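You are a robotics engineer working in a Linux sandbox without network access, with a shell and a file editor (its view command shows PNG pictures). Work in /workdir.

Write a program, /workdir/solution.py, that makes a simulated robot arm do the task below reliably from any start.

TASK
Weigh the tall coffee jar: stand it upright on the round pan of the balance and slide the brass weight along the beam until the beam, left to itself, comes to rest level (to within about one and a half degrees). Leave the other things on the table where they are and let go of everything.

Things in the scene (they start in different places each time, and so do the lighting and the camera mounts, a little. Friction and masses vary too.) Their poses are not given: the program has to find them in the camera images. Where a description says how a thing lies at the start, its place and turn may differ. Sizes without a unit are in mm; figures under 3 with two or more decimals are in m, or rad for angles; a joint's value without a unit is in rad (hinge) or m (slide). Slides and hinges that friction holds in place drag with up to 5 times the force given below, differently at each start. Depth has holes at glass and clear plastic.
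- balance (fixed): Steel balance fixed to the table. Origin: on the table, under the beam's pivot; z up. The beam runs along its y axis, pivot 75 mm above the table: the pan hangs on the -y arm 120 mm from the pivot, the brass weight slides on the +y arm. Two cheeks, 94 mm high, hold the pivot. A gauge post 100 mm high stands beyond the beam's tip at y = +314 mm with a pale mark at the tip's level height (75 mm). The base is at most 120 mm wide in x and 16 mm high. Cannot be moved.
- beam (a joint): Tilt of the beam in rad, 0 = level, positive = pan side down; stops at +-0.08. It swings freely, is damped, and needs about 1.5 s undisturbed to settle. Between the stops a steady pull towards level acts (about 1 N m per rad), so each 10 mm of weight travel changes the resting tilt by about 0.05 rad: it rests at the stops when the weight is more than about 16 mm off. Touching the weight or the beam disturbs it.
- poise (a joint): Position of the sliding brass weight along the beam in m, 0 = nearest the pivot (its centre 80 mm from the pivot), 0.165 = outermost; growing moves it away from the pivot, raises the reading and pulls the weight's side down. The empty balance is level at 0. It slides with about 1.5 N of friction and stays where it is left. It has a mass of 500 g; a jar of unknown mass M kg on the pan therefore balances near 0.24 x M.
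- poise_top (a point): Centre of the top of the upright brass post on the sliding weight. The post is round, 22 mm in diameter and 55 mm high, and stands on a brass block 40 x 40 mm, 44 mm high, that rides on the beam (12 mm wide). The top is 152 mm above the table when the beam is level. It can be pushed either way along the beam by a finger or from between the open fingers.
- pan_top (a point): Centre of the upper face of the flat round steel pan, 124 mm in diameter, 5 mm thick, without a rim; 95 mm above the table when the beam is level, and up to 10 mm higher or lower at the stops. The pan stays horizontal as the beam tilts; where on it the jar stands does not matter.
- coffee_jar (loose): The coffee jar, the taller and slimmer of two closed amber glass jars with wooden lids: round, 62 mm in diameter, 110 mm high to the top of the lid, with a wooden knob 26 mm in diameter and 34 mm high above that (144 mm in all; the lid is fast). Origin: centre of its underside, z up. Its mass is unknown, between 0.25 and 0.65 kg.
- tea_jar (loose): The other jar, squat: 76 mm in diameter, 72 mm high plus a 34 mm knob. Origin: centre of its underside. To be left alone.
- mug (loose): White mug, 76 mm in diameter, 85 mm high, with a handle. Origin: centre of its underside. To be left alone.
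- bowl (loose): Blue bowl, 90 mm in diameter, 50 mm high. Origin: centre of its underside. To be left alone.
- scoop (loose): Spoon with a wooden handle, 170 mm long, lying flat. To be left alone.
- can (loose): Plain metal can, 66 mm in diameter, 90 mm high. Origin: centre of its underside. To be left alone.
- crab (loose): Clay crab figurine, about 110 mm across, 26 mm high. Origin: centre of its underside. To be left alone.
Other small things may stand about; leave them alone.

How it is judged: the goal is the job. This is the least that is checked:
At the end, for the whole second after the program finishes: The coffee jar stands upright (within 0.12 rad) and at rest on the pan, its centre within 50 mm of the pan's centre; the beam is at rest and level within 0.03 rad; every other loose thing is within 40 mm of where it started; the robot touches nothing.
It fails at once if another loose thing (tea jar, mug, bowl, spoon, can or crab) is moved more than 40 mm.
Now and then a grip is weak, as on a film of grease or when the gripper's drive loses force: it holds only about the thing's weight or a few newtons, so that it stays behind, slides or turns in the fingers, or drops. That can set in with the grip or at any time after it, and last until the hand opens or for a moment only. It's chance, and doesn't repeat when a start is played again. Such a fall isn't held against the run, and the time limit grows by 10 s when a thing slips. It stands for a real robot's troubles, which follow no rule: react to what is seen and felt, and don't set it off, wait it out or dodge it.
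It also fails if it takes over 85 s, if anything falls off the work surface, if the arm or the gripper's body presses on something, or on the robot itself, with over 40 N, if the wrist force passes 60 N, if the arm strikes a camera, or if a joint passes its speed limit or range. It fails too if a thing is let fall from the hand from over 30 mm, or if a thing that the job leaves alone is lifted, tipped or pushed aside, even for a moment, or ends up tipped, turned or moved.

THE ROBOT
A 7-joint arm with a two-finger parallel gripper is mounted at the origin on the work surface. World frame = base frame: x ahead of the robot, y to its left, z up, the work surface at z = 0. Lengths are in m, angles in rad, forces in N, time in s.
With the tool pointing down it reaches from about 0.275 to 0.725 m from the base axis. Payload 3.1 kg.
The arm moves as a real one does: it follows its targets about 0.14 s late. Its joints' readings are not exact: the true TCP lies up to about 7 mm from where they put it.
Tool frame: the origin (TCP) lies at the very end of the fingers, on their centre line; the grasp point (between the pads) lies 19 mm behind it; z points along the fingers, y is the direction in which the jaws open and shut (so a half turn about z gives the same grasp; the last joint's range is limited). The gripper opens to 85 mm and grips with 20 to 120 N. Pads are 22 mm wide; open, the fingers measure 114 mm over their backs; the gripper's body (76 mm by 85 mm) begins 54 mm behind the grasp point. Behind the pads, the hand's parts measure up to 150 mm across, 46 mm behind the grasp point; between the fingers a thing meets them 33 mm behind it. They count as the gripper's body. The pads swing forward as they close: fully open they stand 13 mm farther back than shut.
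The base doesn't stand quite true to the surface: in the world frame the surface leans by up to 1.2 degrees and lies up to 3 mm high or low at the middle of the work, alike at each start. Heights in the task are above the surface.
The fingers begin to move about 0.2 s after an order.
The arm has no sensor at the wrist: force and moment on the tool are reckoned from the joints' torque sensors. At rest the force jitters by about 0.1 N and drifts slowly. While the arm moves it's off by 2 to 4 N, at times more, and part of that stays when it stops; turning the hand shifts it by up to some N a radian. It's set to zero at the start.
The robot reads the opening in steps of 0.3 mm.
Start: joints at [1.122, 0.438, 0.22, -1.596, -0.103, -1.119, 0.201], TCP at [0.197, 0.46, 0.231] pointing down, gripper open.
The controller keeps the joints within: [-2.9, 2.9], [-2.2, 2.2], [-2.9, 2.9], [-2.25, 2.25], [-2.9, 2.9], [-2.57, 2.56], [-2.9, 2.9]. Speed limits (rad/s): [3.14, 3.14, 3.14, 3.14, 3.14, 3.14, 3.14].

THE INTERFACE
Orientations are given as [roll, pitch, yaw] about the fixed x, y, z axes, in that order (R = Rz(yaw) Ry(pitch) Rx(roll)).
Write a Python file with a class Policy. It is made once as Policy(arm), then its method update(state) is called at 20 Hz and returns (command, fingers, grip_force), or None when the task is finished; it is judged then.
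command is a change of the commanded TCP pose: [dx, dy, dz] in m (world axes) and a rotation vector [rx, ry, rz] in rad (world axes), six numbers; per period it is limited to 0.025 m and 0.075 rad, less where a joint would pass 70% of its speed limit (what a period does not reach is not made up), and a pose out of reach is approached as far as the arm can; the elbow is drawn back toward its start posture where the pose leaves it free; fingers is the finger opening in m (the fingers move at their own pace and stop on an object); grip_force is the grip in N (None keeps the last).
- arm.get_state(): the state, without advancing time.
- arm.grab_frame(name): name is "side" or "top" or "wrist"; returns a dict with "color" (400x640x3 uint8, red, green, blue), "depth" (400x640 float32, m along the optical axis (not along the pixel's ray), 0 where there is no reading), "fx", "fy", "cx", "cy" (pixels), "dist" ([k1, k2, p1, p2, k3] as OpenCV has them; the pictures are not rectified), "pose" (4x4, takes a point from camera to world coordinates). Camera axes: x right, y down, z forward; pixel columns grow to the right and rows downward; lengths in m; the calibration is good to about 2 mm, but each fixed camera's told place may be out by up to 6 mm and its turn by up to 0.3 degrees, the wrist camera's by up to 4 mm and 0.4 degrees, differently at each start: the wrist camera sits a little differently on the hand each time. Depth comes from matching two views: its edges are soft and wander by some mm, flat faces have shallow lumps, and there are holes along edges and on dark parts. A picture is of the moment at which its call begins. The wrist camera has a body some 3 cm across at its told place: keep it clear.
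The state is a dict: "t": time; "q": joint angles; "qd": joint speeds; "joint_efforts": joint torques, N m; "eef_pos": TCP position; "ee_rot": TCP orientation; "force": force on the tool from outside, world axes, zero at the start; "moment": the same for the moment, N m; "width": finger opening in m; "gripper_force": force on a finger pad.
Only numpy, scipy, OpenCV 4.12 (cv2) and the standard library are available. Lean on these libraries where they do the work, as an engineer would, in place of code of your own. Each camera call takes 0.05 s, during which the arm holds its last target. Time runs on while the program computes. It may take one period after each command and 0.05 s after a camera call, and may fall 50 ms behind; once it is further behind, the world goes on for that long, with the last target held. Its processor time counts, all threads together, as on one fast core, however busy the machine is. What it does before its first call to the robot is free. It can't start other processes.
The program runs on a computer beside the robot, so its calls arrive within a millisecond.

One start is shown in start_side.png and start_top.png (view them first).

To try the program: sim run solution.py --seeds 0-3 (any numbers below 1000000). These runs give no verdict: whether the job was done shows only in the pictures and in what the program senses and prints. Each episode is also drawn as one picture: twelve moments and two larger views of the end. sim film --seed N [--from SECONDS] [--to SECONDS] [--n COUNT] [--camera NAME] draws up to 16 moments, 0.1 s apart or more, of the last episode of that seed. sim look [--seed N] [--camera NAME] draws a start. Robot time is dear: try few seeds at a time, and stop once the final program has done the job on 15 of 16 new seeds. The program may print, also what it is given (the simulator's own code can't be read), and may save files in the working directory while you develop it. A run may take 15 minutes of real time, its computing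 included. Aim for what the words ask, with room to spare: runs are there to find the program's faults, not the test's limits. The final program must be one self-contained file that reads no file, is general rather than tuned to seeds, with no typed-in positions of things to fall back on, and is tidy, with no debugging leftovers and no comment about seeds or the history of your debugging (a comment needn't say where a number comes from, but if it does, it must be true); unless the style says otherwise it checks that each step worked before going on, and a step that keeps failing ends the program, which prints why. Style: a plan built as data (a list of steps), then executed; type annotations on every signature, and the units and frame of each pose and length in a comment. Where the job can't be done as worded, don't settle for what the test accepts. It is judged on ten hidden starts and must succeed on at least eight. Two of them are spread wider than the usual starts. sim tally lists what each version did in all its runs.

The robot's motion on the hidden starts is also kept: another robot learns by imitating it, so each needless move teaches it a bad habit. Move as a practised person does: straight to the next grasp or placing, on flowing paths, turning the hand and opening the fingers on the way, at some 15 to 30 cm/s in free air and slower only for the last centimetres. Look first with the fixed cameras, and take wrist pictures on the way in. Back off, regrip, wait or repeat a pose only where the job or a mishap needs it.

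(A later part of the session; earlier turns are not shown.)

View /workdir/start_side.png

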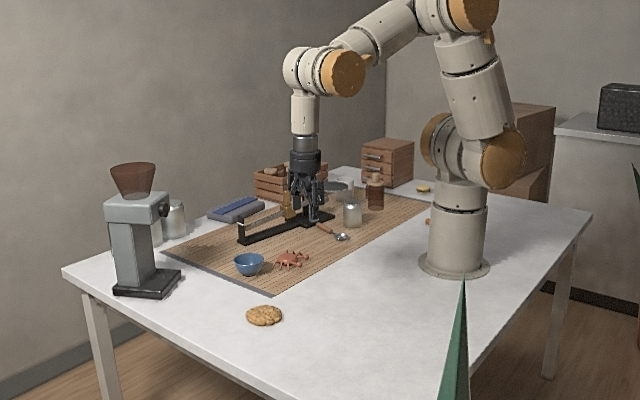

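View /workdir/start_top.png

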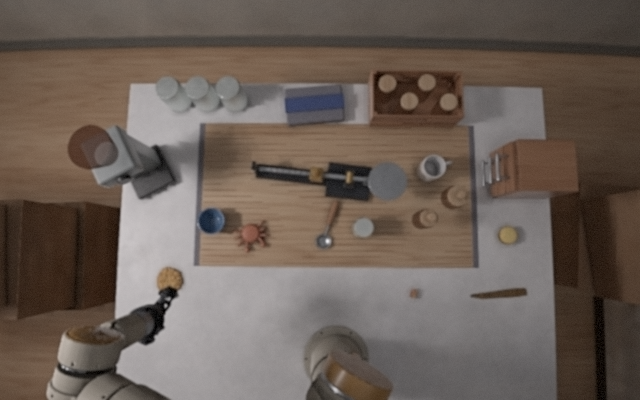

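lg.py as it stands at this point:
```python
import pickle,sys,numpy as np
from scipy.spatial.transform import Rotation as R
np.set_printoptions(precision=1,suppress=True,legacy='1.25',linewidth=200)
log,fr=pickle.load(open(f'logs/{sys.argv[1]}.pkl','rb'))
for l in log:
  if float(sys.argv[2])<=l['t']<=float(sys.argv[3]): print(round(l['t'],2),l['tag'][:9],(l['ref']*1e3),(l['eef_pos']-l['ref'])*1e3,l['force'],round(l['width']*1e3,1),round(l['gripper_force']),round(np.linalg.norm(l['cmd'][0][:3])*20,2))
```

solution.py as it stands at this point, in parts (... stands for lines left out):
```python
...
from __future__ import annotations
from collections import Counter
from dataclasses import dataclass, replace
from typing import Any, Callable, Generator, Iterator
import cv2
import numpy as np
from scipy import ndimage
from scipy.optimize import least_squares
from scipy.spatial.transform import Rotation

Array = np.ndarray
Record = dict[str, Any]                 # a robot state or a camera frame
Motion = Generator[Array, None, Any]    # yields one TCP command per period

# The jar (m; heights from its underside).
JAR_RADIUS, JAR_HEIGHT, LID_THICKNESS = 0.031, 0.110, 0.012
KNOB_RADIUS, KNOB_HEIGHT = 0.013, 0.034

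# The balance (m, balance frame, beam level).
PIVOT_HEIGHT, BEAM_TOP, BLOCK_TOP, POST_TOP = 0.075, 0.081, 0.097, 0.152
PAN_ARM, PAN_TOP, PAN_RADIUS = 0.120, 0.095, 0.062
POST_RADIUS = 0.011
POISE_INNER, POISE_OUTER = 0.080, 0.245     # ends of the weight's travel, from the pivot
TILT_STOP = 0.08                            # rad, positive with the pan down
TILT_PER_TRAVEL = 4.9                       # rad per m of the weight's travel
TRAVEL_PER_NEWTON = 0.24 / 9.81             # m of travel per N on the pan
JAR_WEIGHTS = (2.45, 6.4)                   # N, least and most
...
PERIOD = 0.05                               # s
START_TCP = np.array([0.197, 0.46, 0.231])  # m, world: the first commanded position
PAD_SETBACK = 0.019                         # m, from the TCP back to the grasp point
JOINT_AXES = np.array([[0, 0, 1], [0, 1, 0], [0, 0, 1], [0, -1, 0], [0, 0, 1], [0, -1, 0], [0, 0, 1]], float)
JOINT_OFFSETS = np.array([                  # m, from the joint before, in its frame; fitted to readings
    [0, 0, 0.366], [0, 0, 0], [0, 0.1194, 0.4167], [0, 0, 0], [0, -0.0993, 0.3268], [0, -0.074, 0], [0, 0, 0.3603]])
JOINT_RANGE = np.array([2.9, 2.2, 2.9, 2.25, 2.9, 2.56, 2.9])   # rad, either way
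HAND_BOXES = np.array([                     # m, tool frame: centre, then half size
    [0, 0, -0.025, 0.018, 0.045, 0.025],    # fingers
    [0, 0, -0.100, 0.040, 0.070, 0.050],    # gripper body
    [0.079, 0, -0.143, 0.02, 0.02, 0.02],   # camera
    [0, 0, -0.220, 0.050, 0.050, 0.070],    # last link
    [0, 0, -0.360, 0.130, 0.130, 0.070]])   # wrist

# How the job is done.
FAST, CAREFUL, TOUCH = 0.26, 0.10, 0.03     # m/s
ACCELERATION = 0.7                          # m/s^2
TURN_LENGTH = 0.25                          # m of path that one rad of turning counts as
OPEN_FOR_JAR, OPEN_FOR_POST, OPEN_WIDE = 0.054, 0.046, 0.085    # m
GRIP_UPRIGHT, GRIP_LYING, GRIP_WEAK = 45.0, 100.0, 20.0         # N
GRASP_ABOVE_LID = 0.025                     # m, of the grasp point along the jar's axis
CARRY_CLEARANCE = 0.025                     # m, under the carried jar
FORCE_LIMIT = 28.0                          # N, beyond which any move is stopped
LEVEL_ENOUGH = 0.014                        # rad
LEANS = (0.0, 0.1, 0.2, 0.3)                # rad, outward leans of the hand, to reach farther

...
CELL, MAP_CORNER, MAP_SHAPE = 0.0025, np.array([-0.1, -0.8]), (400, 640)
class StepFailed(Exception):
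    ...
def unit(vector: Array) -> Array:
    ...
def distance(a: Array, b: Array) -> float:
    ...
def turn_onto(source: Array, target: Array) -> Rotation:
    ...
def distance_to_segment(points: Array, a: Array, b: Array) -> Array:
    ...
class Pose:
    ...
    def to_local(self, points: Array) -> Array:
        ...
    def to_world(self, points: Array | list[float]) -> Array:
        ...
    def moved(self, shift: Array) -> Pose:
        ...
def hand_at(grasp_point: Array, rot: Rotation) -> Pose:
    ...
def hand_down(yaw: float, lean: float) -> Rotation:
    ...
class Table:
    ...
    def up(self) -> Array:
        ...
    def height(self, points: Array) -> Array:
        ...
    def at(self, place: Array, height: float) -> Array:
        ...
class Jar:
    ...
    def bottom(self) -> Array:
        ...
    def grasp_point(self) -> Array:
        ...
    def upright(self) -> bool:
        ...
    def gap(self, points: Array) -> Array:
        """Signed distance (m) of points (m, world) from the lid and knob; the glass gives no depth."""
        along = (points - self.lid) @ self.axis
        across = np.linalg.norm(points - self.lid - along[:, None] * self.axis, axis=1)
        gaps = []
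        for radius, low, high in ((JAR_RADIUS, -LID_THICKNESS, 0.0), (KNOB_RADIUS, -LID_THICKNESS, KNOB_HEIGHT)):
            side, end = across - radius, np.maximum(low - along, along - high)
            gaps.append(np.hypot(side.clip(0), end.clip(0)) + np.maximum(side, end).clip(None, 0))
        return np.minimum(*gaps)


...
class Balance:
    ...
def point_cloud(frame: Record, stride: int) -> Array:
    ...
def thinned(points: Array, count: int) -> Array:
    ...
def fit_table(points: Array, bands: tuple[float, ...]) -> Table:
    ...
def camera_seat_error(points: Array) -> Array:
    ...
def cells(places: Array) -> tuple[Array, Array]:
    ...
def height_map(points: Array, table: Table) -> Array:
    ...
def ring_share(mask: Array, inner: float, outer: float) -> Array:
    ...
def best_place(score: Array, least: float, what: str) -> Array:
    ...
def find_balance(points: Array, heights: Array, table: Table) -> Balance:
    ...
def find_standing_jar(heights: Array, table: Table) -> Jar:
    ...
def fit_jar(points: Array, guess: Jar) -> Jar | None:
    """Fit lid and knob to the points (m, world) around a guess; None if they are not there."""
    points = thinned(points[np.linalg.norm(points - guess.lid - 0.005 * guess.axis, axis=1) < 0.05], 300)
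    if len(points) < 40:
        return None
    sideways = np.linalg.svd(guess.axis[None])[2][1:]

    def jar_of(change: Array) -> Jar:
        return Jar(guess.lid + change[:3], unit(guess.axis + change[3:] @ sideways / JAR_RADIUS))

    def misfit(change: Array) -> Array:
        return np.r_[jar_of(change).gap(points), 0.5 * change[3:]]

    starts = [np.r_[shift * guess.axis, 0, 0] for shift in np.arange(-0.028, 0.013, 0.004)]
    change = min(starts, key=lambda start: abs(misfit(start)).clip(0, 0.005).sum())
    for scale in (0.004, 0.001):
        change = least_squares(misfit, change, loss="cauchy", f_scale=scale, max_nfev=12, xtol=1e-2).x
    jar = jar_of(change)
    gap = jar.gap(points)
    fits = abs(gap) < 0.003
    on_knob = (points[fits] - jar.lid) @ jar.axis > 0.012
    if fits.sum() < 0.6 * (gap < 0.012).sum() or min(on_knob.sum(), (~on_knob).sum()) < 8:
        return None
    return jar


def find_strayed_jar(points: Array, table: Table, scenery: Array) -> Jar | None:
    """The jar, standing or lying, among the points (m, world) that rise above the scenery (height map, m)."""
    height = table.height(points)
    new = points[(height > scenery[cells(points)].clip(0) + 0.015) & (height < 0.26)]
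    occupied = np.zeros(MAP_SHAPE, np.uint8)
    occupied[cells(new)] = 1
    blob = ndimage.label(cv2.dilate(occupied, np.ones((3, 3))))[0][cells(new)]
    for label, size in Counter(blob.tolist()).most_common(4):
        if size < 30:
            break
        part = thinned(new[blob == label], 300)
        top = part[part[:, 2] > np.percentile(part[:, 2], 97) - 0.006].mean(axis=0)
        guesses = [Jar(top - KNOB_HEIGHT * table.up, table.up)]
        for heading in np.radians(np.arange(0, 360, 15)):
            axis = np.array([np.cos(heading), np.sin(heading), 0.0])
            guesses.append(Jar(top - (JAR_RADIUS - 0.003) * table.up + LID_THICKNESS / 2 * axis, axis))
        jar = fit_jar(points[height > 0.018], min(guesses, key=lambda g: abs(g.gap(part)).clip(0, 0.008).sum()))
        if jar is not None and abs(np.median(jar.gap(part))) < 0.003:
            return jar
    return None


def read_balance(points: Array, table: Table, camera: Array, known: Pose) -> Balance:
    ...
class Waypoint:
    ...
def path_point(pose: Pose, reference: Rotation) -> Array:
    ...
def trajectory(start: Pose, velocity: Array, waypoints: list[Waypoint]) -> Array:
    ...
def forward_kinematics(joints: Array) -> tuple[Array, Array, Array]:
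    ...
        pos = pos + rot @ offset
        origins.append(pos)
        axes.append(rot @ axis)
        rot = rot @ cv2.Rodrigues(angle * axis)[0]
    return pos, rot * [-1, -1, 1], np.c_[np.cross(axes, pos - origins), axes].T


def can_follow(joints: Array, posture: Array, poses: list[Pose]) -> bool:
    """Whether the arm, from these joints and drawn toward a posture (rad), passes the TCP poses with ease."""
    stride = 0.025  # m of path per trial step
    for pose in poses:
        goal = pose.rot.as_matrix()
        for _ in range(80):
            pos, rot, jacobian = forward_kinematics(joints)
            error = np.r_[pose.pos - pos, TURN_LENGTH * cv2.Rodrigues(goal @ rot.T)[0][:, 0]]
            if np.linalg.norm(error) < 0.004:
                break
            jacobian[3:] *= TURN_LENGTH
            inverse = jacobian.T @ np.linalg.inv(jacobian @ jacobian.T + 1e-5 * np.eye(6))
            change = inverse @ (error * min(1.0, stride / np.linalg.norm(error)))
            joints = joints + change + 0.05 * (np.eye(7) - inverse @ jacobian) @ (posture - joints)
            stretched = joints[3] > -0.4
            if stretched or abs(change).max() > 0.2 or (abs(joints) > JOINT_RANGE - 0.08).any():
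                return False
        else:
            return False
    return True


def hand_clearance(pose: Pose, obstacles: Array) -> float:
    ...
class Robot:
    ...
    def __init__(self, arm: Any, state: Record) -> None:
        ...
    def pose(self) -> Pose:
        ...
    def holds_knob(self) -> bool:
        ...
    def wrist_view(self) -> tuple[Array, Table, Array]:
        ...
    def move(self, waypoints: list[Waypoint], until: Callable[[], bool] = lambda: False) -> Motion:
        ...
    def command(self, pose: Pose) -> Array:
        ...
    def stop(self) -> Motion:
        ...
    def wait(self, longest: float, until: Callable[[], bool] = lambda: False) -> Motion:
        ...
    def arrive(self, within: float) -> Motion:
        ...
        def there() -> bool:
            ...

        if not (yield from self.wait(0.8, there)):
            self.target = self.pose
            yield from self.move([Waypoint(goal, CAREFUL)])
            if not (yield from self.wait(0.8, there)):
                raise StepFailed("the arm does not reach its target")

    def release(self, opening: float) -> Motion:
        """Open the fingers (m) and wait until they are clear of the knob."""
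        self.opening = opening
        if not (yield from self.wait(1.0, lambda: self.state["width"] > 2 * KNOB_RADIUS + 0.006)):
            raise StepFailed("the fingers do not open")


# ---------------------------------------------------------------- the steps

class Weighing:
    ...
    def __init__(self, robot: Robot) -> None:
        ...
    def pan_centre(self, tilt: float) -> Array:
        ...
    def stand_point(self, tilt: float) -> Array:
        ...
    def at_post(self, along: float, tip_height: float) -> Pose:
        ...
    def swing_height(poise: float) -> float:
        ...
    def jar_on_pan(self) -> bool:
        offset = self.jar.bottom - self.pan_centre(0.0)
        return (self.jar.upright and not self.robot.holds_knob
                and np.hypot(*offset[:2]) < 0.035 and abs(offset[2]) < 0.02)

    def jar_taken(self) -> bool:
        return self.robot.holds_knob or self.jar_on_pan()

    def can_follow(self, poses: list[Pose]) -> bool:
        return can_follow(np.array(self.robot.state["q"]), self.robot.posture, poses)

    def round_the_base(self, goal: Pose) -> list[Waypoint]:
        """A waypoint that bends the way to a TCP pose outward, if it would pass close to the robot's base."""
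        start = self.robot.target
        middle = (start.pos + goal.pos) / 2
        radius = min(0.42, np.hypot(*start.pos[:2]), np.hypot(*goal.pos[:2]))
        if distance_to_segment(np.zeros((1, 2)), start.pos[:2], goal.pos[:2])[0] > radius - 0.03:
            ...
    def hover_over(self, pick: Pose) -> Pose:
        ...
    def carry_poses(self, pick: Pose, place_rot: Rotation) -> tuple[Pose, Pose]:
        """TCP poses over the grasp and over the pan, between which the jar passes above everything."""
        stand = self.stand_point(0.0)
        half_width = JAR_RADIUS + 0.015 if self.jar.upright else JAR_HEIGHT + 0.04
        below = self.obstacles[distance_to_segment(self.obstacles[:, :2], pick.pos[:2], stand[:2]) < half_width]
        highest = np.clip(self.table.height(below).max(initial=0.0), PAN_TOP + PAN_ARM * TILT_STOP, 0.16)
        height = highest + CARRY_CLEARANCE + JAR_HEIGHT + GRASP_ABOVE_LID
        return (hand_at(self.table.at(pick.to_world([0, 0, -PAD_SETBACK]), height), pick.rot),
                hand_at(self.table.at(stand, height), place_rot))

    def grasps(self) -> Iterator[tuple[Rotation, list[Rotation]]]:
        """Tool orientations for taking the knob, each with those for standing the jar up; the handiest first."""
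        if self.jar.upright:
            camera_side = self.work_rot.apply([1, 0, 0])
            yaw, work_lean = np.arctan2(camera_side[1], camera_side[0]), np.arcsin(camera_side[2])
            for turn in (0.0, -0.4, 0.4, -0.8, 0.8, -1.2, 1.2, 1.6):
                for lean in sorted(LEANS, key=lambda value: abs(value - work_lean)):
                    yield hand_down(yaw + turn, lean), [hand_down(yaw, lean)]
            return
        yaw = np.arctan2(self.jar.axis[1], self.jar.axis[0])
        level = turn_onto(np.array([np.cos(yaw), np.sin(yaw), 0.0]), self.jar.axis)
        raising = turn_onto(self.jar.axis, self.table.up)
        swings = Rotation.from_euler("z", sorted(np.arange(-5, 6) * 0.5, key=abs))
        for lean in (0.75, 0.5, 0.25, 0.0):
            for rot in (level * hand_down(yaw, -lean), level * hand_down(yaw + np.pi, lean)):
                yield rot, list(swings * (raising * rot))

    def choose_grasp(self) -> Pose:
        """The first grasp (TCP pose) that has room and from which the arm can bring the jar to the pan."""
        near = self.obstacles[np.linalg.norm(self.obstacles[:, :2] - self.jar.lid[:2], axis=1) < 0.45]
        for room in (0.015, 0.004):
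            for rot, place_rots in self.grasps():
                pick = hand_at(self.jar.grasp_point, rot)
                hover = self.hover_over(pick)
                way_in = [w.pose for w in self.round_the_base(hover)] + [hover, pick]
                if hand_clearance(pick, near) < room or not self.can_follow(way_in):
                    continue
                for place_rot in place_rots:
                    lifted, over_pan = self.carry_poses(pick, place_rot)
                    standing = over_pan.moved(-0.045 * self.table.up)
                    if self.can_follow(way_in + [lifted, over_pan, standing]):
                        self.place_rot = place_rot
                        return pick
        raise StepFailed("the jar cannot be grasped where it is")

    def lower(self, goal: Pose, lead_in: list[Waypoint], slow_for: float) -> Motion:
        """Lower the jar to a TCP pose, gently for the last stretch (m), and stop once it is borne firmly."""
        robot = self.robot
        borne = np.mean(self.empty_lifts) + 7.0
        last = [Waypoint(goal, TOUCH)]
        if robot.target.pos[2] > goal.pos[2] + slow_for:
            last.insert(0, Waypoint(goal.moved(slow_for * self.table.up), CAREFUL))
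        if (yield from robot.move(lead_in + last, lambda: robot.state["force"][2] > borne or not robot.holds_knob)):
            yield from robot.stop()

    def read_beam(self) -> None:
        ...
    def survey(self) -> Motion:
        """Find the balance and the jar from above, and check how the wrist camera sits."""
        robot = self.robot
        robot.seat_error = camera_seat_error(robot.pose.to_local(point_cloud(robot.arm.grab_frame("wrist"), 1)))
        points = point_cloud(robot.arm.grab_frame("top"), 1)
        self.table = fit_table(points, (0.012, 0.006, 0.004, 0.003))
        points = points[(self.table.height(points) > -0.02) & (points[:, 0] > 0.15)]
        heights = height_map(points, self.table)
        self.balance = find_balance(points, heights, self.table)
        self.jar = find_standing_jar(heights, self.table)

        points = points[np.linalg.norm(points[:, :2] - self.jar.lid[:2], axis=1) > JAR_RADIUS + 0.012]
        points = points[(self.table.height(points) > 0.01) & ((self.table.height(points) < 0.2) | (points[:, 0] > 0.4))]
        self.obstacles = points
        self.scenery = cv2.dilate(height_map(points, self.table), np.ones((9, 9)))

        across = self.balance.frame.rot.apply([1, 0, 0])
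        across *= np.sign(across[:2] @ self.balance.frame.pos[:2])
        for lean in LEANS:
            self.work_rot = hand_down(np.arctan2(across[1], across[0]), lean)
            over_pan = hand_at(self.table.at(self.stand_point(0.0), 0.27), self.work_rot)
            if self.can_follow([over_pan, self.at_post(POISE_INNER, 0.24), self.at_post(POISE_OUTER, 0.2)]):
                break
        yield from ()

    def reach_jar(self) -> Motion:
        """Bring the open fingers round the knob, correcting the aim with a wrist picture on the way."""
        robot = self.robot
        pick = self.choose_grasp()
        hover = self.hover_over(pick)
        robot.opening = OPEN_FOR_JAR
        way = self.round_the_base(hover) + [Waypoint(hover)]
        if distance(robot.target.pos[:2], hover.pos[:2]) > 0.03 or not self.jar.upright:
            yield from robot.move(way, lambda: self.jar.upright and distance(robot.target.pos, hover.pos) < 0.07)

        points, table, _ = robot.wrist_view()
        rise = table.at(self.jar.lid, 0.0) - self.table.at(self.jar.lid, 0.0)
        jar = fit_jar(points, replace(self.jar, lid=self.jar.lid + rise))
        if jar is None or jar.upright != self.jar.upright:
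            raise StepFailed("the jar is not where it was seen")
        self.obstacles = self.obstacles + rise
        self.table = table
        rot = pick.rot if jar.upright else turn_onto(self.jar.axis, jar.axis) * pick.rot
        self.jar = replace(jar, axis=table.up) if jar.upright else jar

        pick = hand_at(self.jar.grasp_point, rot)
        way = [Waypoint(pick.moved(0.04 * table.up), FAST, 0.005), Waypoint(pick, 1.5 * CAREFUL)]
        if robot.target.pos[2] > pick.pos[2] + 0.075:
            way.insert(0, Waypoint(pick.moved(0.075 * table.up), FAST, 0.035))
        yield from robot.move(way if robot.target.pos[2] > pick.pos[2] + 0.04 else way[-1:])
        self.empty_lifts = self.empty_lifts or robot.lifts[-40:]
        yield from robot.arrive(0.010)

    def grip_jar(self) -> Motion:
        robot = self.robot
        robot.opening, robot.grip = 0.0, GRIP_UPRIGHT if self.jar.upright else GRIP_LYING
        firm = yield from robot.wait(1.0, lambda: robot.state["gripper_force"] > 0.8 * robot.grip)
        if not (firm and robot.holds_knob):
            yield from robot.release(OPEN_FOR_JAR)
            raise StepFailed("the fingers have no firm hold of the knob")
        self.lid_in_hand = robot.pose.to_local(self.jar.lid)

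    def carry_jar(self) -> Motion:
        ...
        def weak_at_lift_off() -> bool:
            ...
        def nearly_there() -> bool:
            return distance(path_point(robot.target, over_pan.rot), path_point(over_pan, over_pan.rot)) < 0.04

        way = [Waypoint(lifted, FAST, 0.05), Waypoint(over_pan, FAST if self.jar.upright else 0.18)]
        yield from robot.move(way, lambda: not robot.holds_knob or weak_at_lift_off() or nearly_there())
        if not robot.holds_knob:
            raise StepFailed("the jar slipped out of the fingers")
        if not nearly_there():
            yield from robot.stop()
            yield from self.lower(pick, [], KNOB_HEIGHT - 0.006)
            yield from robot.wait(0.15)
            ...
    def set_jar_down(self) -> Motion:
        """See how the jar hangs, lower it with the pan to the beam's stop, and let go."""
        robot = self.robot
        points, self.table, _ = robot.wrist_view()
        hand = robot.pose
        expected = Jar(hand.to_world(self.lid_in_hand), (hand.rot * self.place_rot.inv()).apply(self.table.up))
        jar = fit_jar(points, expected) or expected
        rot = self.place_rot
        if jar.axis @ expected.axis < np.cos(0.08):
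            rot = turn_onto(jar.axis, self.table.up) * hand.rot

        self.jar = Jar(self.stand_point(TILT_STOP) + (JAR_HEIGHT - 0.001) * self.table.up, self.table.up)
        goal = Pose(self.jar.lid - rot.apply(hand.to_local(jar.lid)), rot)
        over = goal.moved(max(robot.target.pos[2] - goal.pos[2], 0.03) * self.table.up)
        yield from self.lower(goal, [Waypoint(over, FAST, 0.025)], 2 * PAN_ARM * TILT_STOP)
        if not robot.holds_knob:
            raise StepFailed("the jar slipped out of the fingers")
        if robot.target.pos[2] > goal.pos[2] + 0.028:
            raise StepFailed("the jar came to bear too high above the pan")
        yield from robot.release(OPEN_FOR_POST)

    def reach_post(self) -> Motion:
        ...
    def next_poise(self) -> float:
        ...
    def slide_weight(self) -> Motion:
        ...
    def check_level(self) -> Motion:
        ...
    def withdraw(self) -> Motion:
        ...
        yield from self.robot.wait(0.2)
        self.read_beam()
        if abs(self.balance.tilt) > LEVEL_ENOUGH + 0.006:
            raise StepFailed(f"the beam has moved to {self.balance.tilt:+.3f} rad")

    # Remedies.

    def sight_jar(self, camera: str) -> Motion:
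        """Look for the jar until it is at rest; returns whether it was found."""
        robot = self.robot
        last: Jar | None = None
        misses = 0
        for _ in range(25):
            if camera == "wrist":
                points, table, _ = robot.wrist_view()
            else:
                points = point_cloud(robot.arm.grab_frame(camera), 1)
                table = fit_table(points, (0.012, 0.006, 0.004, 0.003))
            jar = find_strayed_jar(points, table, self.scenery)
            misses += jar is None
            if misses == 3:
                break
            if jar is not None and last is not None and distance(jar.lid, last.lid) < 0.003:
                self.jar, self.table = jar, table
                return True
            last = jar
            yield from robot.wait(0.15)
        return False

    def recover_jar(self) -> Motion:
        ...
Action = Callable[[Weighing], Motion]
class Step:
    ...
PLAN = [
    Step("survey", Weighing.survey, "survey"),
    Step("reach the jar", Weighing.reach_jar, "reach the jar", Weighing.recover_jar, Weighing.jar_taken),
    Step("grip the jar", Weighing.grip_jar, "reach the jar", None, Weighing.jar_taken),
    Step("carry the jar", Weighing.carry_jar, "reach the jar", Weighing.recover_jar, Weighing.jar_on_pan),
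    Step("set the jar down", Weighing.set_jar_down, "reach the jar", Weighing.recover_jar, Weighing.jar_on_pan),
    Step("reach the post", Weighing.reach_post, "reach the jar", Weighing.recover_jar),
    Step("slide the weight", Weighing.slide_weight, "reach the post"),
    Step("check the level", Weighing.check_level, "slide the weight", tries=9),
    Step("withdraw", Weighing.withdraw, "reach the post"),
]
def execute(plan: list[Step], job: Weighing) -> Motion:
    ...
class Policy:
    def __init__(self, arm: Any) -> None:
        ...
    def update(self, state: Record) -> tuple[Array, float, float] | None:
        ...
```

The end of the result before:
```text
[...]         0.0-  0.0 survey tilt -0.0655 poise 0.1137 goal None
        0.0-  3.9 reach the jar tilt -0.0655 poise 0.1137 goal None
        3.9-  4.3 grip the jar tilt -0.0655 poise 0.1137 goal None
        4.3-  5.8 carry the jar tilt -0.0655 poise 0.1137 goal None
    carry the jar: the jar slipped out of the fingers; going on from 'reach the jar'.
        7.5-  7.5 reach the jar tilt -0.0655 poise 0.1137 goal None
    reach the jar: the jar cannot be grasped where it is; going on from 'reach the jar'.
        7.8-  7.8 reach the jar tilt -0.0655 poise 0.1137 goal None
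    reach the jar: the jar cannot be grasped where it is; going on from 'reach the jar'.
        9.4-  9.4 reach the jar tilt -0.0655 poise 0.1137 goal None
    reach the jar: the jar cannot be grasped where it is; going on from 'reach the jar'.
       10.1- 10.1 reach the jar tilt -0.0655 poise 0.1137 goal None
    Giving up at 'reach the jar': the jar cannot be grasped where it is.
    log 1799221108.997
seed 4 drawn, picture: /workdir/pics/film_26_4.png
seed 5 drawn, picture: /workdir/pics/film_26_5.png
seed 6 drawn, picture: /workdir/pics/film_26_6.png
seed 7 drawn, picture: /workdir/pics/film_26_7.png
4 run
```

```bash
cd /workdir; python3 - <<'E'
import cv2,numpy as np
cv2.imwrite('m.png',np.vstack([cv2.imread(f'pics/film_26_{k}.png')[675:] for k in (4,5,7)]))
E
sim film --seed 5 --from 5.6 --to 9 --n 12 --camera top; sim tally | tail -3;  python3 lg.py 1799221108.801 5.5 6.8
```

View /workdir/m.png

```text
picture: /workdir/pics/part_1_5.png
version 5, dev.py: 4 runs, on seeds 0-3; peak wrist force 16 N, highest fall 0 mm, largest shift of a thing to be left alone 0 mm
version 6, devdrop.py: 4 runs, on seeds 4-7; peak wrist force 20 N, highest fall 103 mm, largest shift of a thing to be left alone 70 mm
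The program as it stands hasn't run.
5.51 carry the [ 522.5 -287.9  209.6] [ -2.    0.3 -48.1] [ 2.6  2.6 -3.7] 24.6 44 0.26
5.56 carry the [ 523.  -286.5  221.1] [ -2.3  -1.3 -46.8] [ 1.9  4.9 -4.9] 24.6 44 0.23
5.61 carry the [ 524.1 -283.4  230.9] [ -3.   -4.6 -43.5] [ 1.6  4.3 -4.9] 24.6 44 0.21
5.66 carry the [ 525.7 -278.7  239. ] [ -4.3  -9.4 -38.7] [ 0.9  4.1 -4.9] 24.6 44 0.19
5.71 carry the [ 527.8 -272.2  245.4] [ -6.1 -15.5 -32.7] [ 2.8  3.3 -2.2] 24.6 44 0.19
5.76 carry the [ 530.5 -264.3  250.1] [ -8.  -21.9 -26.3] [ 1.   3.4 -3.8] 24.6 44 0.19
5.81 carry the [ 533.8 -254.6  253. ] [-10.1 -28.7 -19.9] [ 2.6  4.4 -3.1] 24.6 44 0.21
5.86 carry the [ 537.6 -243.4  254.1] [-13.3 -36.9 -13.5] [ 3.1  1.2 -2.6] 24.6 44 0.24
5.91 carry the [ 541.7 -231.2  254.2] [-16.  -44.   -7.6] [-0.3  1.8 -1.8] 24.6 44 0.26
5.96 carry the [ 545.9 -218.9  254.1] [-17.  -47.6  -3.5] [ 0.5  1.1 -2.7] 24.6 44 0.26
6.01 carry the [ 550.  -206.5  254.1] [-16.4 -49.1  -0.7] [ 1.7  3.3 -5.2] 24.6 44 0.26
6.06 carry the [ 554.2 -194.2  254. ] [-14.8 -50.3   1.8] [ 3.7  3.1 -0.9] 28.6 0 0.26
6.11 carry the [ 558.4 -181.9  254. ] [-14.5 -50.6   3.1] [2.5 2.3 0.1] 29.0 0 0.26
6.16 carry the [ 562.2 -170.6  253.9] [-14.7 -49.3   3. ] [ 2.7  2.4 -0.9] 29.0 0 0.24
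6.21 set the j [ 565.6 -161.   253.9] [-14.4 -46.2   2.8] [3.7 3.1 0.6] 29.0 0 0.2
6.31 set the j [ 568.8 -153.1  253.9] [ -9.7 -29.9   2.6] [2.2 3.2 1.4] 29.0 0 0.17
6.36 set the j [ 571.6 -147.   253.9] [ -9.7 -27.9   2.6] [1.5 1.6 1.8] 29.0 0 0.13
6.41 set the j [ 573.8 -142.6  253.8] [ -9.9 -27.1   2.7] [ 1.6 -0.2  1.2] 29.0 0 0.1
6.46 set the j [ 575.1 -140.1  251.6] [ -8.7 -23.    4.8] [ 1.6  2.8 -0. ] 29.0 0 0.07
6.51 set the j [ 575.7 -138.7  247. ] [ -6.4 -16.6   9.5] [2.8 2.6 0.5] 23.1 0 0.1
6.56 set the j [ 571.4 -148.7  256.4] [0. 0. 0.] [1.4 4.5 1.5] 15.7 0 0.29
6.61 set the j [ 573.2 -144.   256. ] [0. 0. 0.] [2.4 3.7 2.1] 8.3 0 0.1
6.66 set the j [ 573.2 -144.   256. ] [ 0.6  2.4 -1.2] [2.7 4.  0.5] 1.2 0 0.0
6.76 set the j [ 573.2 -144.   256. ] [-0.3 -0.  -0.1] [3.4 1.4 1.3] 0.0 0 0.0
```

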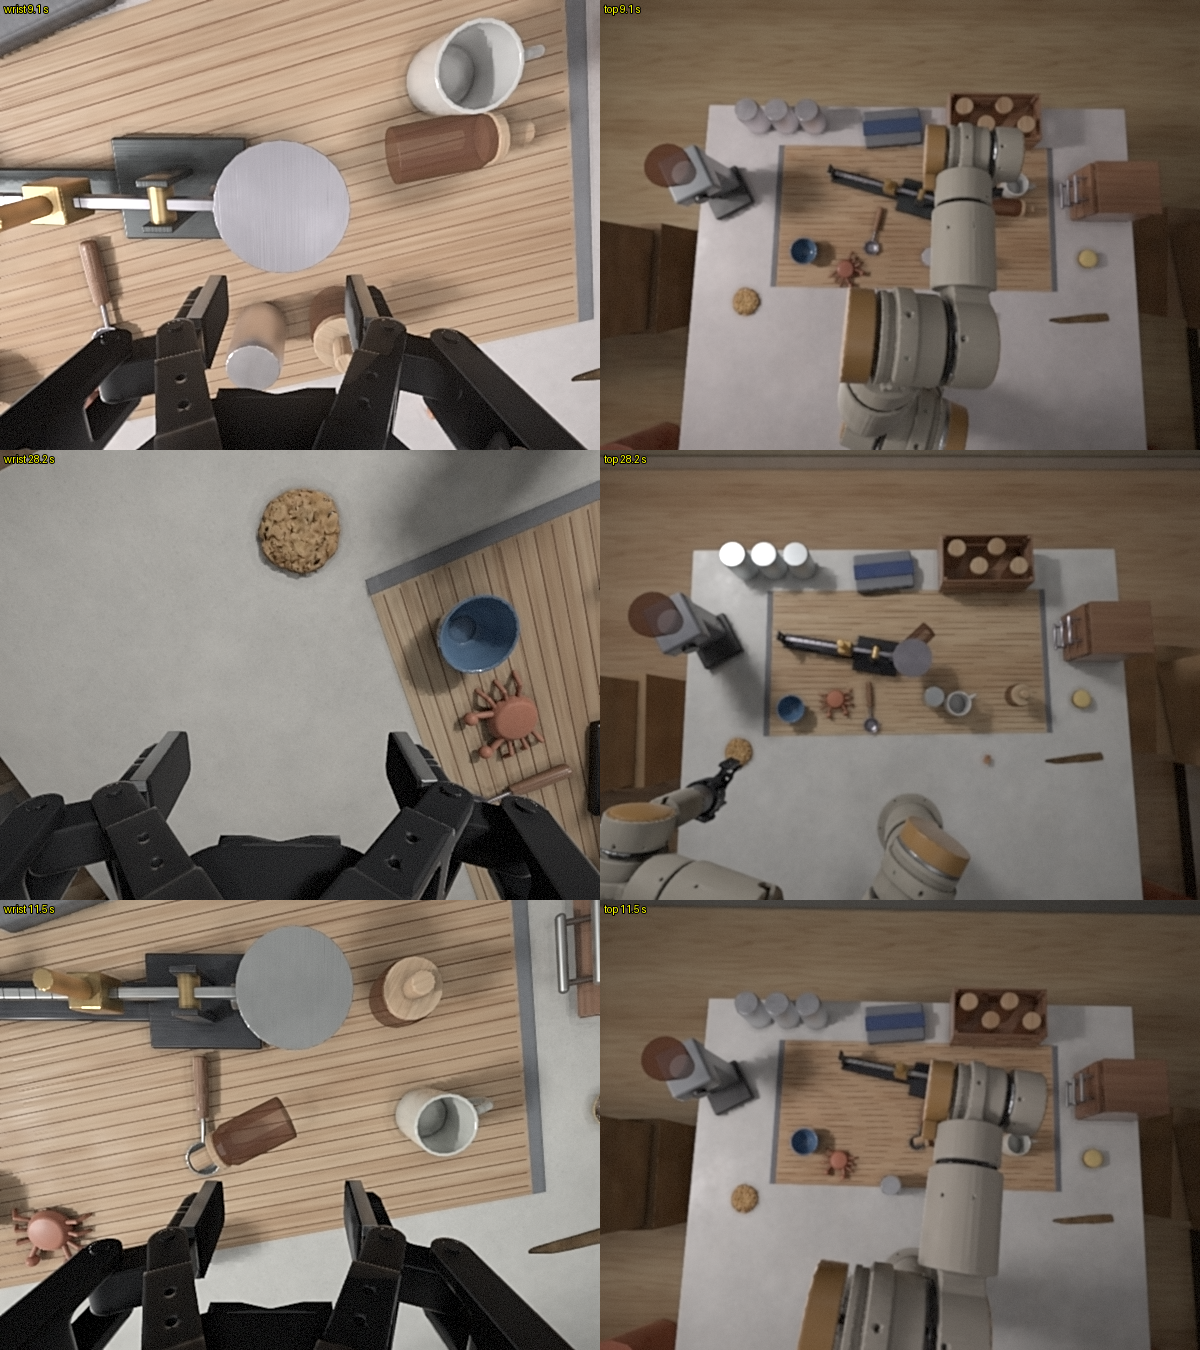

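```bash
cd /workdir; cat > t2.py <<'E'
from solution import *
import pickle,time,sys
np.set_printoptions(precision=3,suppress=True,legacy='1.25',linewidth=200)
class Arm:
    def __init__(s,fr):s.fr=fr;s.i=0
    def get_state(s):return s.fr[s.i]['st']
    def grab_frame(s,n):
        f=s.fr[s.i];s.i=min(s.i+1,len(s.fr)-1);return dict(f,depth=f['depth'].astype('f4')/1e4)
def load(name):
    log,fr=pickle.load(open(f'logs/{name}.pkl','rb'));a=Arm(fr);r=Robot(a,fr[0]['st']);j=Weighing(r);list(j.survey());return log,fr,a,r,j
if __name__=='__main__':
  for name in sys.argv[1:]:
    log,fr,a,r,j=load(name)
    a.i=len(fr)-2;list(j.sight_jar('wrist'));print(name,j.jar)
    near=j.obstacles
    for rot,pl in j.grasps():
        pick=hand_at(j.jar.grasp_point,rot);hover=j.hover_over(pick)
        out=abs(pick.to_local(near)[:,None]-HAND_BOXES[:,:3])-HAND_BOXES[:,3:]
        t=time.time()
        print(rot.apply([0,0,1]),np.linalg.norm(out.clip(0),axis=2).min(0),j.can_follow([hover,pick]),[int(j.can_follow([hover,pick,*j.carry_poses(pick,p)])) for p in pl],round(time.time()-t,2))
E
OMP_NUM_THREADS=1 python3 t2.py 1799221108.801 1799221108.997
```

```text
1799221108.801 Jar(lid=array([ 0.571, -0.367,  0.027]), axis=array([-0.054, -0.991,  0.125]))
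[ 0.032  0.584 -0.811] [0.002 0.    0.    0.    0.   ] False [0, 0, 0, 0, 0, 0, 0, 0, 0, 0, 0] 0.06
[ 0.032  0.584 -0.811] [0.002 0.    0.078 0.    0.   ] False [0, 0, 0, 0, 0, 0, 0, 0, 0, 0, 0] 0.09
[ 0.02   0.365 -0.931] [0.003 0.    0.    0.005 0.05 ] False [0, 0, 0, 0, 0, 0, 0, 0, 0, 0, 0] 0.09
[ 0.02   0.365 -0.931] [0.003 0.    0.085 0.005 0.05 ] False [0, 0, 0, 0, 0, 0, 0, 0, 0, 0, 0] 0.11
[ 0.007  0.124 -0.992] [0.002 0.    0.    0.039 0.098] False [0, 0, 0, 0, 0, 0, 0, 0, 0, 0, 0] 0.09
[ 0.007  0.124 -0.992] [0.002 0.    0.079 0.039 0.098] True [0, 0, 0, 0, 0, 0, 0, 0, 0, 0, 0] 0.21
[-0.007 -0.125 -0.992] [0.002 0.    0.02  0.074 0.144] True [0, 0, 0, 0, 0, 0, 0, 0, 0, 0, 0] 0.18
[-0.007 -0.125 -0.992] [0.002 0.    0.059 0.074 0.144] True [1, 0, 0, 0, 0, 0, 0, 0, 0, 0, 0] 0.19
1799221108.997 Jar(lid=array([ 0.451, -0.018,  0.028]), axis=array([-0.196,  0.969,  0.15 ]))
[ 0.112 -0.553 -0.825] [0.    0.027 0.052 0.056 0.15 ] True [0, 1, 0, 1, 0, 1, 0, 1, 0, 1, 0] 0.23
[ 0.112 -0.553 -0.825] [0.    0.027 0.123 0.056 0.15 ] True [0, 1, 0, 1, 0, 1, 0, 1, 0, 0, 0] 0.21
[ 0.068 -0.336 -0.939] [0.    0.034 0.08  0.068 0.173] True [0, 1, 0, 1, 0, 1, 0, 0, 0, 1, 0] 0.21
[ 0.068 -0.336 -0.939] [0.    0.034 0.131 0.068 0.173] True [0, 1, 0, 1, 0, 1, 0, 0, 0, 0, 0] 0.18
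[ 0.02  -0.098 -0.995] [0.    0.043 0.086 0.087 0.193] True [0, 1, 0, 1, 0, 1, 0, 0, 0, 0, 0] 0.17
[ 0.02  -0.098 -0.995] [0.    0.043 0.125 0.087 0.193] True [0, 1, 0, 1, 0, 1, 0, 1, 0, 0, 0] 0.16
[-0.03   0.147 -0.989] [0.    0.036 0.099 0.105 0.169] True [0, 1, 0, 1, 0, 0, 0, 0, 0, 0, 0] 0.18
[-0.03   0.147 -0.989] [0.    0.036 0.1   0.105 0.169] True [0, 1, 0, 1, 0, 1, 0, 0, 0, 0, 0] 0.19
```

```bash
cd /workdir; cat > t3.py <<'E'
from t2 import *
ims=[]
for name,i in (('1799221108.801',2),('1799221108.801',-1),('1799221108.997',-1)):
    log,fr,a,r,j=load(name)
    a.i=i%len(fr);P,T,c=r.wrist_view();jar=find_strayed_jar(P,T,j.scenery)
    if i<0: ax=unit(jar.axis-T.up*(jar.axis@T.up));jar=Jar(T.at(jar.lid,.0295),ax)
    P=P[(np.linalg.norm(P-jar.lid,axis=1)<.055)&(T.height(P)>.005)];al=(P-jar.lid)@jar.axis;ac=np.linalg.norm(P-jar.lid-al[:,None]*jar.axis,axis=1)
    im=np.full((500,420,3),255,'u1')
    for k in range(-40,60,10):cv2.line(im,(0,250-k*5),(420,250-k*5),(220,220,220));cv2.line(im,(k*8,0),(k*8,500),(220,220,220))
    for x,y in zip(ac,al):cv2.circle(im,(int(x*8000),int(250-y*5000)),1,(0,0,200))
    ims.append(im)
cv2.imwrite('m.png',np.hstack(ims))
E
python3 t3.py
```

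View /workdir/m.png

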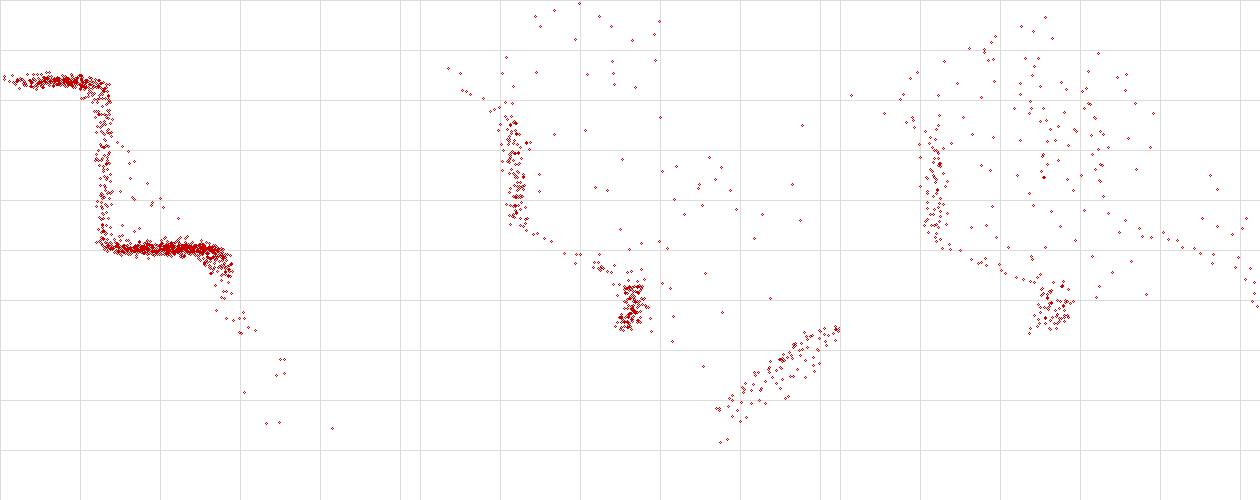

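```bash
cd /workdir; python3 - <<'E'
s=open('solution.py').read()
def rep(a,b,n=1):
    global s
    assert s.count(a)>=1,a
    s=s.replace(a,b)
rep('''JAR_RADIUS, JAR_HEIGHT, LID_THICKNESS = 0.031, 0.110, 0.012
''','''JAR_RADIUS, JAR_HEIGHT = 0.031, 0.110
LID_RADIUS, LID_THICKNESS = 0.0275, 0.012
''')
rep("# The jar (m; heights from its underside).","# The jar (m).")
rep("((JAR_RADIUS, -LID_THICKNESS, 0.0)","((LID_RADIUS, -LID_THICKNESS, 0.0)")
rep("top - (JAR_RADIUS - 0.003) * table.up","top - (LID_RADIUS - 0.003) * table.up")
rep('''    [0, 0, -0.025, 0.018, 0.045, 0.025],    # fingers
''','''    [0, 0, -0.016, 0.012, 0.037, 0.014],    # fingertips, at the working opening
    [0, 0, -0.042, 0.020, 0.052, 0.012],    # finger links
''')
rep("[0, 0, -0.100, 0.040, 0.070, 0.050], ","[0, 0, -0.102, 0.040, 0.070, 0.048], ")
rep("OPEN_FOR_JAR, OPEN_FOR_POST, OPEN_WIDE = 0.054, 0.046, 0.085    # m","OPEN, OPEN_WIDE = 0.046, 0.085              # m, round the knob or the post; clear of the camera's view")
s=s.replace("release(OPEN_FOR_JAR)","release()").replace("release(OPEN_FOR_POST)","release()").replace("OPEN_FOR_JAR","OPEN").replace("OPEN_FOR_POST","OPEN")
rep('''    def release(self, opening: float) -> Motion:
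        """Open the fingers (m) and wait until they are clear of the knob."""
        self.opening = opening
''','''    def release(self) -> Motion:
        """Open the fingers and wait until they are clear of the knob."""
        self.opening = OPEN
''')
rep("GRIP_UPRIGHT, GRIP_LYING, GRIP_WEAK = 45.0, 100.0, 20.0         # N","GRIP_UPRIGHT, GRIP_LYING = 45.0, 100.0      # N\nGRIP_WEAK = 20.0                            # N on a pad, below which the grip has failed")
# kinematic trial returns the joints
rep('''def can_follow(joints: Array, posture: Array, poses: list[Pose]) -> bool:
    """Whether the arm, from these joints and drawn toward a posture (rad), passes the TCP poses with ease."""''','''def rehearse(joints: Array, posture: Array, poses: list[Pose]) -> Array | None:
    """The joints (rad) after passing the TCP poses, drawn toward a posture; None if that strains the arm."""''')
rep('''                return False
        else:
            return False
    return True
''','''                return None
        else:
            return None
    return joints
''')
rep('''    def can_follow(self, poses: list[Pose]) -> bool:
        return can_follow(np.array(self.robot.state["q"]), self.robot.posture, poses)

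''','')
rep('''            if self.can_follow([over_pan, self.at_post(POISE_INNER, 0.24), self.at_post(POISE_OUTER, 0.2)]):
''','''            tour = [over_pan, self.at_post(POISE_INNER, 0.24), self.at_post(POISE_OUTER, 0.2)]
            if rehearse(robot.posture, robot.posture, tour) is not None:
''')
a=s.index("        for lean in (0.75, 0.5");b=s.index("    def lower(")
s=s[:a]+'''        for roll in (0.0, 0.4, -0.4):
            rolled = Rotation.from_rotvec(roll * self.jar.axis) * level
            for lean in (0.75, 0.5, 0.25, 0.0):
                for rot in (rolled * hand_down(yaw, -lean), rolled * hand_down(yaw + np.pi, lean)):
                    yield rot, list(swings * (raising * rot))

    def grasp_pose(self, rot: Rotation) -> Pose:
        """The TCP pose that takes the knob; less deep if the jar is lying, to stay clear of the table."""
        return hand_at(self.jar.grasp_point - rot.apply([0, 0, 0.0 if self.jar.upright else 0.006]), rot)

    def choose_grasp(self) -> Pose:
        """The first grasp (TCP pose) that has room and from which the arm can bring the jar to the pan."""
        robot = self.robot
        near = self.obstacles[np.linalg.norm(self.obstacles[:, :2] - self.jar.lid[:2], axis=1) < 0.45]
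        for least, most in ((0.012, np.inf), (0.002, 0.012)):   # m of room round the hand
            for rot, place_rots in self.grasps():
                pick = self.grasp_pose(rot)
                if not least <= hand_clearance(pick, near) < most:
                    continue
                hover, lifted = self.hover_over(pick), self.carry_poses(pick, rot)[0]
                way = [w.pose for w in self.round_the_base(hover)] + [hover, pick, lifted]
                joints = rehearse(np.array(robot.state["q"]), robot.posture, way)
                for place_rot in place_rots if joints is not None else []:
                    over_pan = self.carry_poses(pick, place_rot)[1]
                    if rehearse(joints, robot.posture, [over_pan, over_pan.moved(-0.045 * self.table.up)]) is not None:
                        self.place_rot = place_rot
                        return pick
        raise StepFailed("the jar cannot be grasped where it is")

'''+s[b:]
rep("        pick = hand_at(self.jar.grasp_point, rot)\n        way = [Waypoint(pick.moved(0.04","        pick = self.grasp_pose(rot)\n        way = [Waypoint(pick.moved(0.04")
rep('''        return (hand_at(self.table.at(pick.to_world([0, 0, -PAD_SETBACK]), height), pick.rot),''','''        lift = height if self.jar.upright else height - 0.05
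        return (hand_at(self.table.at(pick.to_world([0, 0, -PAD_SETBACK]), lift), pick.rot),''')
rep('''                self.jar, self.table = jar, table
                return True
''','''                self.jar, self.table = jar, table
                self.renew_obstacles(points)
                return True
''')
rep('''    def sight_jar(''','''    def renew_obstacles(self, points: Array) -> None:
        """Replace what is known of the knob's surroundings with a fresh view (m, world), table included."""
        knob, places = self.jar.grasp_point[:2], points[:, :2]
        fresh = ((np.linalg.norm(places - knob, axis=1) < 0.12) & (self.table.height(points) < 0.17)
                 & (distance_to_segment(places, self.jar.lid[:2], knob) > KNOB_RADIUS + 0.014)
                 & (distance_to_segment(places, self.jar.bottom[:2], self.jar.lid[:2]) > JAR_RADIUS + 0.01))
        old = np.linalg.norm(self.obstacles[:, :2] - knob, axis=1) > 0.08
        self.obstacles = np.r_[self.obstacles[old], points[fresh]]

    def sight_jar(''')
open('solution.py','w').write(s)
t=open('t2.py').read()
t=t[:t.index("    for rot,pl")]+'''    t=time.time()
    try: p=j.choose_grasp();print(p.rot.as_matrix(),j.place_rot.as_matrix(),time.time()-t)
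    except StepFailed as e: print(e,time.time()-t)
    for rot,pl in j.grasps():
        pick=j.grasp_pose(rot);hover=j.hover_over(pick)
        out=abs(pick.to_local(near)[:,None]-HAND_BOXES[:,:3])-HAND_BOXES[:,3:]
        q=rehearse(r.state['q'],r.posture,[hover,pick,j.carry_poses(pick,rot)[0]])
        print(rot.apply([0,0,1]),np.linalg.norm(out.clip(0),axis=2).min(0),q is not None and [int(rehearse(q,r.posture,[j.carry_poses(pick,p)[1]]) is not None) for p in pl])
'''
open('t2.py','w').write(t)
E
OMP_NUM_THREADS=1 python3 t2.py 1799221108.801 1799221108.997
```

```text
1799221108.801 Jar(lid=array([ 0.571, -0.364,  0.03 ]), axis=array([-0.08 , -0.997, -0.012]))
[[-0.08  -0.918  0.389]
 [-0.997  0.078 -0.02 ]
 [-0.012 -0.389 -0.921]] [[ 0.02  -0.942  0.334]
 [-0.001 -0.334 -0.942]
 [ 1.     0.019 -0.008]] 0.2980458736419678
[ 0.055  0.688 -0.724] [0.008 0.014 0.    0.    0.    0.   ] False
[ 0.055  0.688 -0.724] [0.008 0.014 0.    0.057 0.    0.   ] False
[ 0.039  0.488 -0.872] [0.007 0.008 0.004 0.    0.    0.021] False
[ 0.039  0.488 -0.872] [0.007 0.008 0.004 0.088 0.    0.021] False
[ 0.021  0.258 -0.966] [0.008 0.002 0.001 0.    0.022 0.078] False
[ 0.021  0.258 -0.966] [0.008 0.002 0.001 0.073 0.022 0.078] False
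[ 0.001  0.012 -1.   ] [0.009 0.    0.    0.007 0.058 0.123] [0, 0, 0, 0, 0, 0, 0, 0, 0, 0, 0]
[ 0.001  0.012 -1.   ] [0.009 0.    0.    0.061 0.058 0.123] [1, 0, 0, 0, 0, 0, 0, 0, 0, 0, 0]
[ 0.339  0.665 -0.666] [0.002 0.004 0.    0.    0.    0.   ] False
[ 0.339  0.665 -0.666] [0.002 0.004 0.    0.079 0.    0.   ] False
[ 0.38   0.46  -0.803] [0.    0.01  0.006 0.    0.009 0.032] [1, 1, 1, 0, 0, 0, 1, 0, 1, 0, 1]
[ 0.38   0.46  -0.803] [0.    0.01  0.006 0.111 0.009 0.032] [1, 1, 0, 0, 0, 0, 0, 0, 0, 0, 0]
[ 0.397  0.227 -0.889] [0.001 0.015 0.023 0.008 0.033 0.089] [1, 1, 1, 0, 0, 0, 0, 0, 1, 0, 1]
[ 0.397  0.227 -0.889] [0.001 0.015 0.023 0.098 0.033 0.089] [1, 1, 0, 0, 0, 0, 0, 0, 0, 0, 0]
[ 0.389 -0.02  -0.921] [0.003 0.01  0.011 0.039 0.068 0.131] [1, 1, 1, 0, 0, 0, 0, 0, 0, 0, 1]
[ 0.389 -0.02  -0.921] [0.003 0.01  0.011 0.087 0.068 0.131] [1, 1, 0, 0, 0, 0, 0, 0, 0, 0, 0]
[-0.229  0.71  -0.666] [0.003 0.007 0.    0.    0.    0.   ] False
[-0.229  0.71  -0.666] [0.003 0.007 0.    0.043 0.    0.   ] False
[-0.302  0.515 -0.803] [0.002 0.001 0.    0.    0.    0.   ] False
[-0.302  0.515 -0.803] [0.002 0.001 0.    0.063 0.    0.   ] False
[-0.356  0.287 -0.889] [0.    0.    0.    0.    0.012 0.044] False
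[-0.356  0.287 -0.889] [0.    0.    0.    0.05  0.012 0.044] False
[-0.387  0.042 -0.921] [0.003 0.    0.    0.002 0.049 0.089] False
[-0.387  0.042 -0.921] [0.003 0.    0.    0.042 0.049 0.089] False
1799221108.997 Jar(lid=array([ 0.452, -0.021,  0.031]), axis=array([-0.262,  0.965,  0.006]))
[[-0.254  0.965  0.063]
 [ 0.937  0.262 -0.233]
 [-0.241  0.    -0.97 ]] [[ 0.082  0.967  0.241]
 [ 0.23  -0.254  0.94 ]
 [ 0.97  -0.022 -0.243]] 0.16135478019714355
[ 0.177 -0.653 -0.736] [0.008 0.01  0.    0.035 0.009 0.117] [0, 1, 0, 1, 0, 1, 0, 1, 0, 1, 0]
[ 0.177 -0.653 -0.736] [0.008 0.01  0.    0.042 0.009 0.117] False
[ 0.124 -0.457 -0.881] [0.006 0.015 0.    0.049 0.008 0.148] [0, 1, 0, 1, 0, 1, 0, 0, 0, 1, 0]
[ 0.124 -0.457 -0.881] [0.006 0.015 0.    0.066 0.008 0.148] [0, 1, 0, 1, 0, 1, 0, 0, 0, 1, 0]
[ 0.063 -0.233 -0.97 ] [0.005 0.018 0.004 0.022 0.015 0.155] [0, 1, 0, 1, 0, 1, 0, 0, 0, 0, 0]
[ 0.063 -0.233 -0.97 ] [0.005 0.018 0.004 0.063 0.015 0.155] [0, 0, 0, 1, 0, 1, 0, 1, 0, 0, 0]
[-0.002  0.006 -1.   ] [0.003 0.015 0.006 0.015 0.037 0.169] [0, 1, 0, 1, 0, 1, 0, 0, 0, 0, 0]
[-0.002  0.006 -1.   ] [0.003 0.015 0.006 0.072 0.037 0.169] [0, 0, 0, 1, 0, 1, 0, 0, 0, 0, 0]
[-0.097 -0.728 -0.678] [0.002 0.007 0.004 0.037 0.035 0.078] [0, 0, 0, 1, 0, 1, 0, 1, 0, 1, 0]
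[-0.097 -0.728 -0.678] [0.002 0.007 0.004 0.077 0.035 0.078] [0, 0, 0, 1, 0, 1, 0, 1, 0, 1, 1]
[-0.206 -0.547 -0.811] [0.    0.013 0.004 0.065 0.037 0.12 ] [0, 0, 0, 1, 0, 1, 0, 1, 0, 1, 0]
[-0.206 -0.547 -0.811] [0.    0.013 0.004 0.098 0.037 0.12 ] [0, 0, 0, 1, 0, 1, 0, 1, 0, 0, 1]
[-0.301 -0.332 -0.894] [0.002 0.019 0.01  0.056 0.044 0.102] [0, 0, 0, 1, 0, 1, 0, 1, 0, 0, 0]
[-0.301 -0.332 -0.894] [0.002 0.019 0.01  0.108 0.044 0.102] [0, 0, 0, 1, 0, 1, 0, 1, 0, 0, 1]
[-0.377 -0.096 -0.921] [0.004 0.012 0.021 0.06  0.061 0.095] [0, 0, 0, 1, 0, 1, 0, 0, 0, 0, 0]
[-0.377 -0.096 -0.921] [0.004 0.012 0.021 0.089 0.061 0.095] [0, 0, 0, 1, 0, 1, 0, 1, 0, 0, 0]
[ 0.452 -0.579 -0.678] [0.    0.    0.    0.029 0.005 0.107] False
[ 0.452 -0.579 -0.678] [0.    0.    0.    0.035 0.005 0.107] False
[ 0.454 -0.368 -0.811] [0.    0.002 0.    0.042 0.003 0.125] False
[ 0.454 -0.368 -0.811] [0.    0.002 0.    0.021 0.003 0.125] False
[ 0.427 -0.134 -0.894] [0.    0.    0.    0.016 0.01  0.145] False
[ 0.427 -0.134 -0.894] [0.    0.    0.    0.02  0.01  0.145] False
[ 0.374  0.108 -0.921] [0.    0.    0.    0.    0.021 0.161] False
[ 0.374  0.108 -0.921] [0.    0.    0.    0.045 0.021 0.161] False
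```

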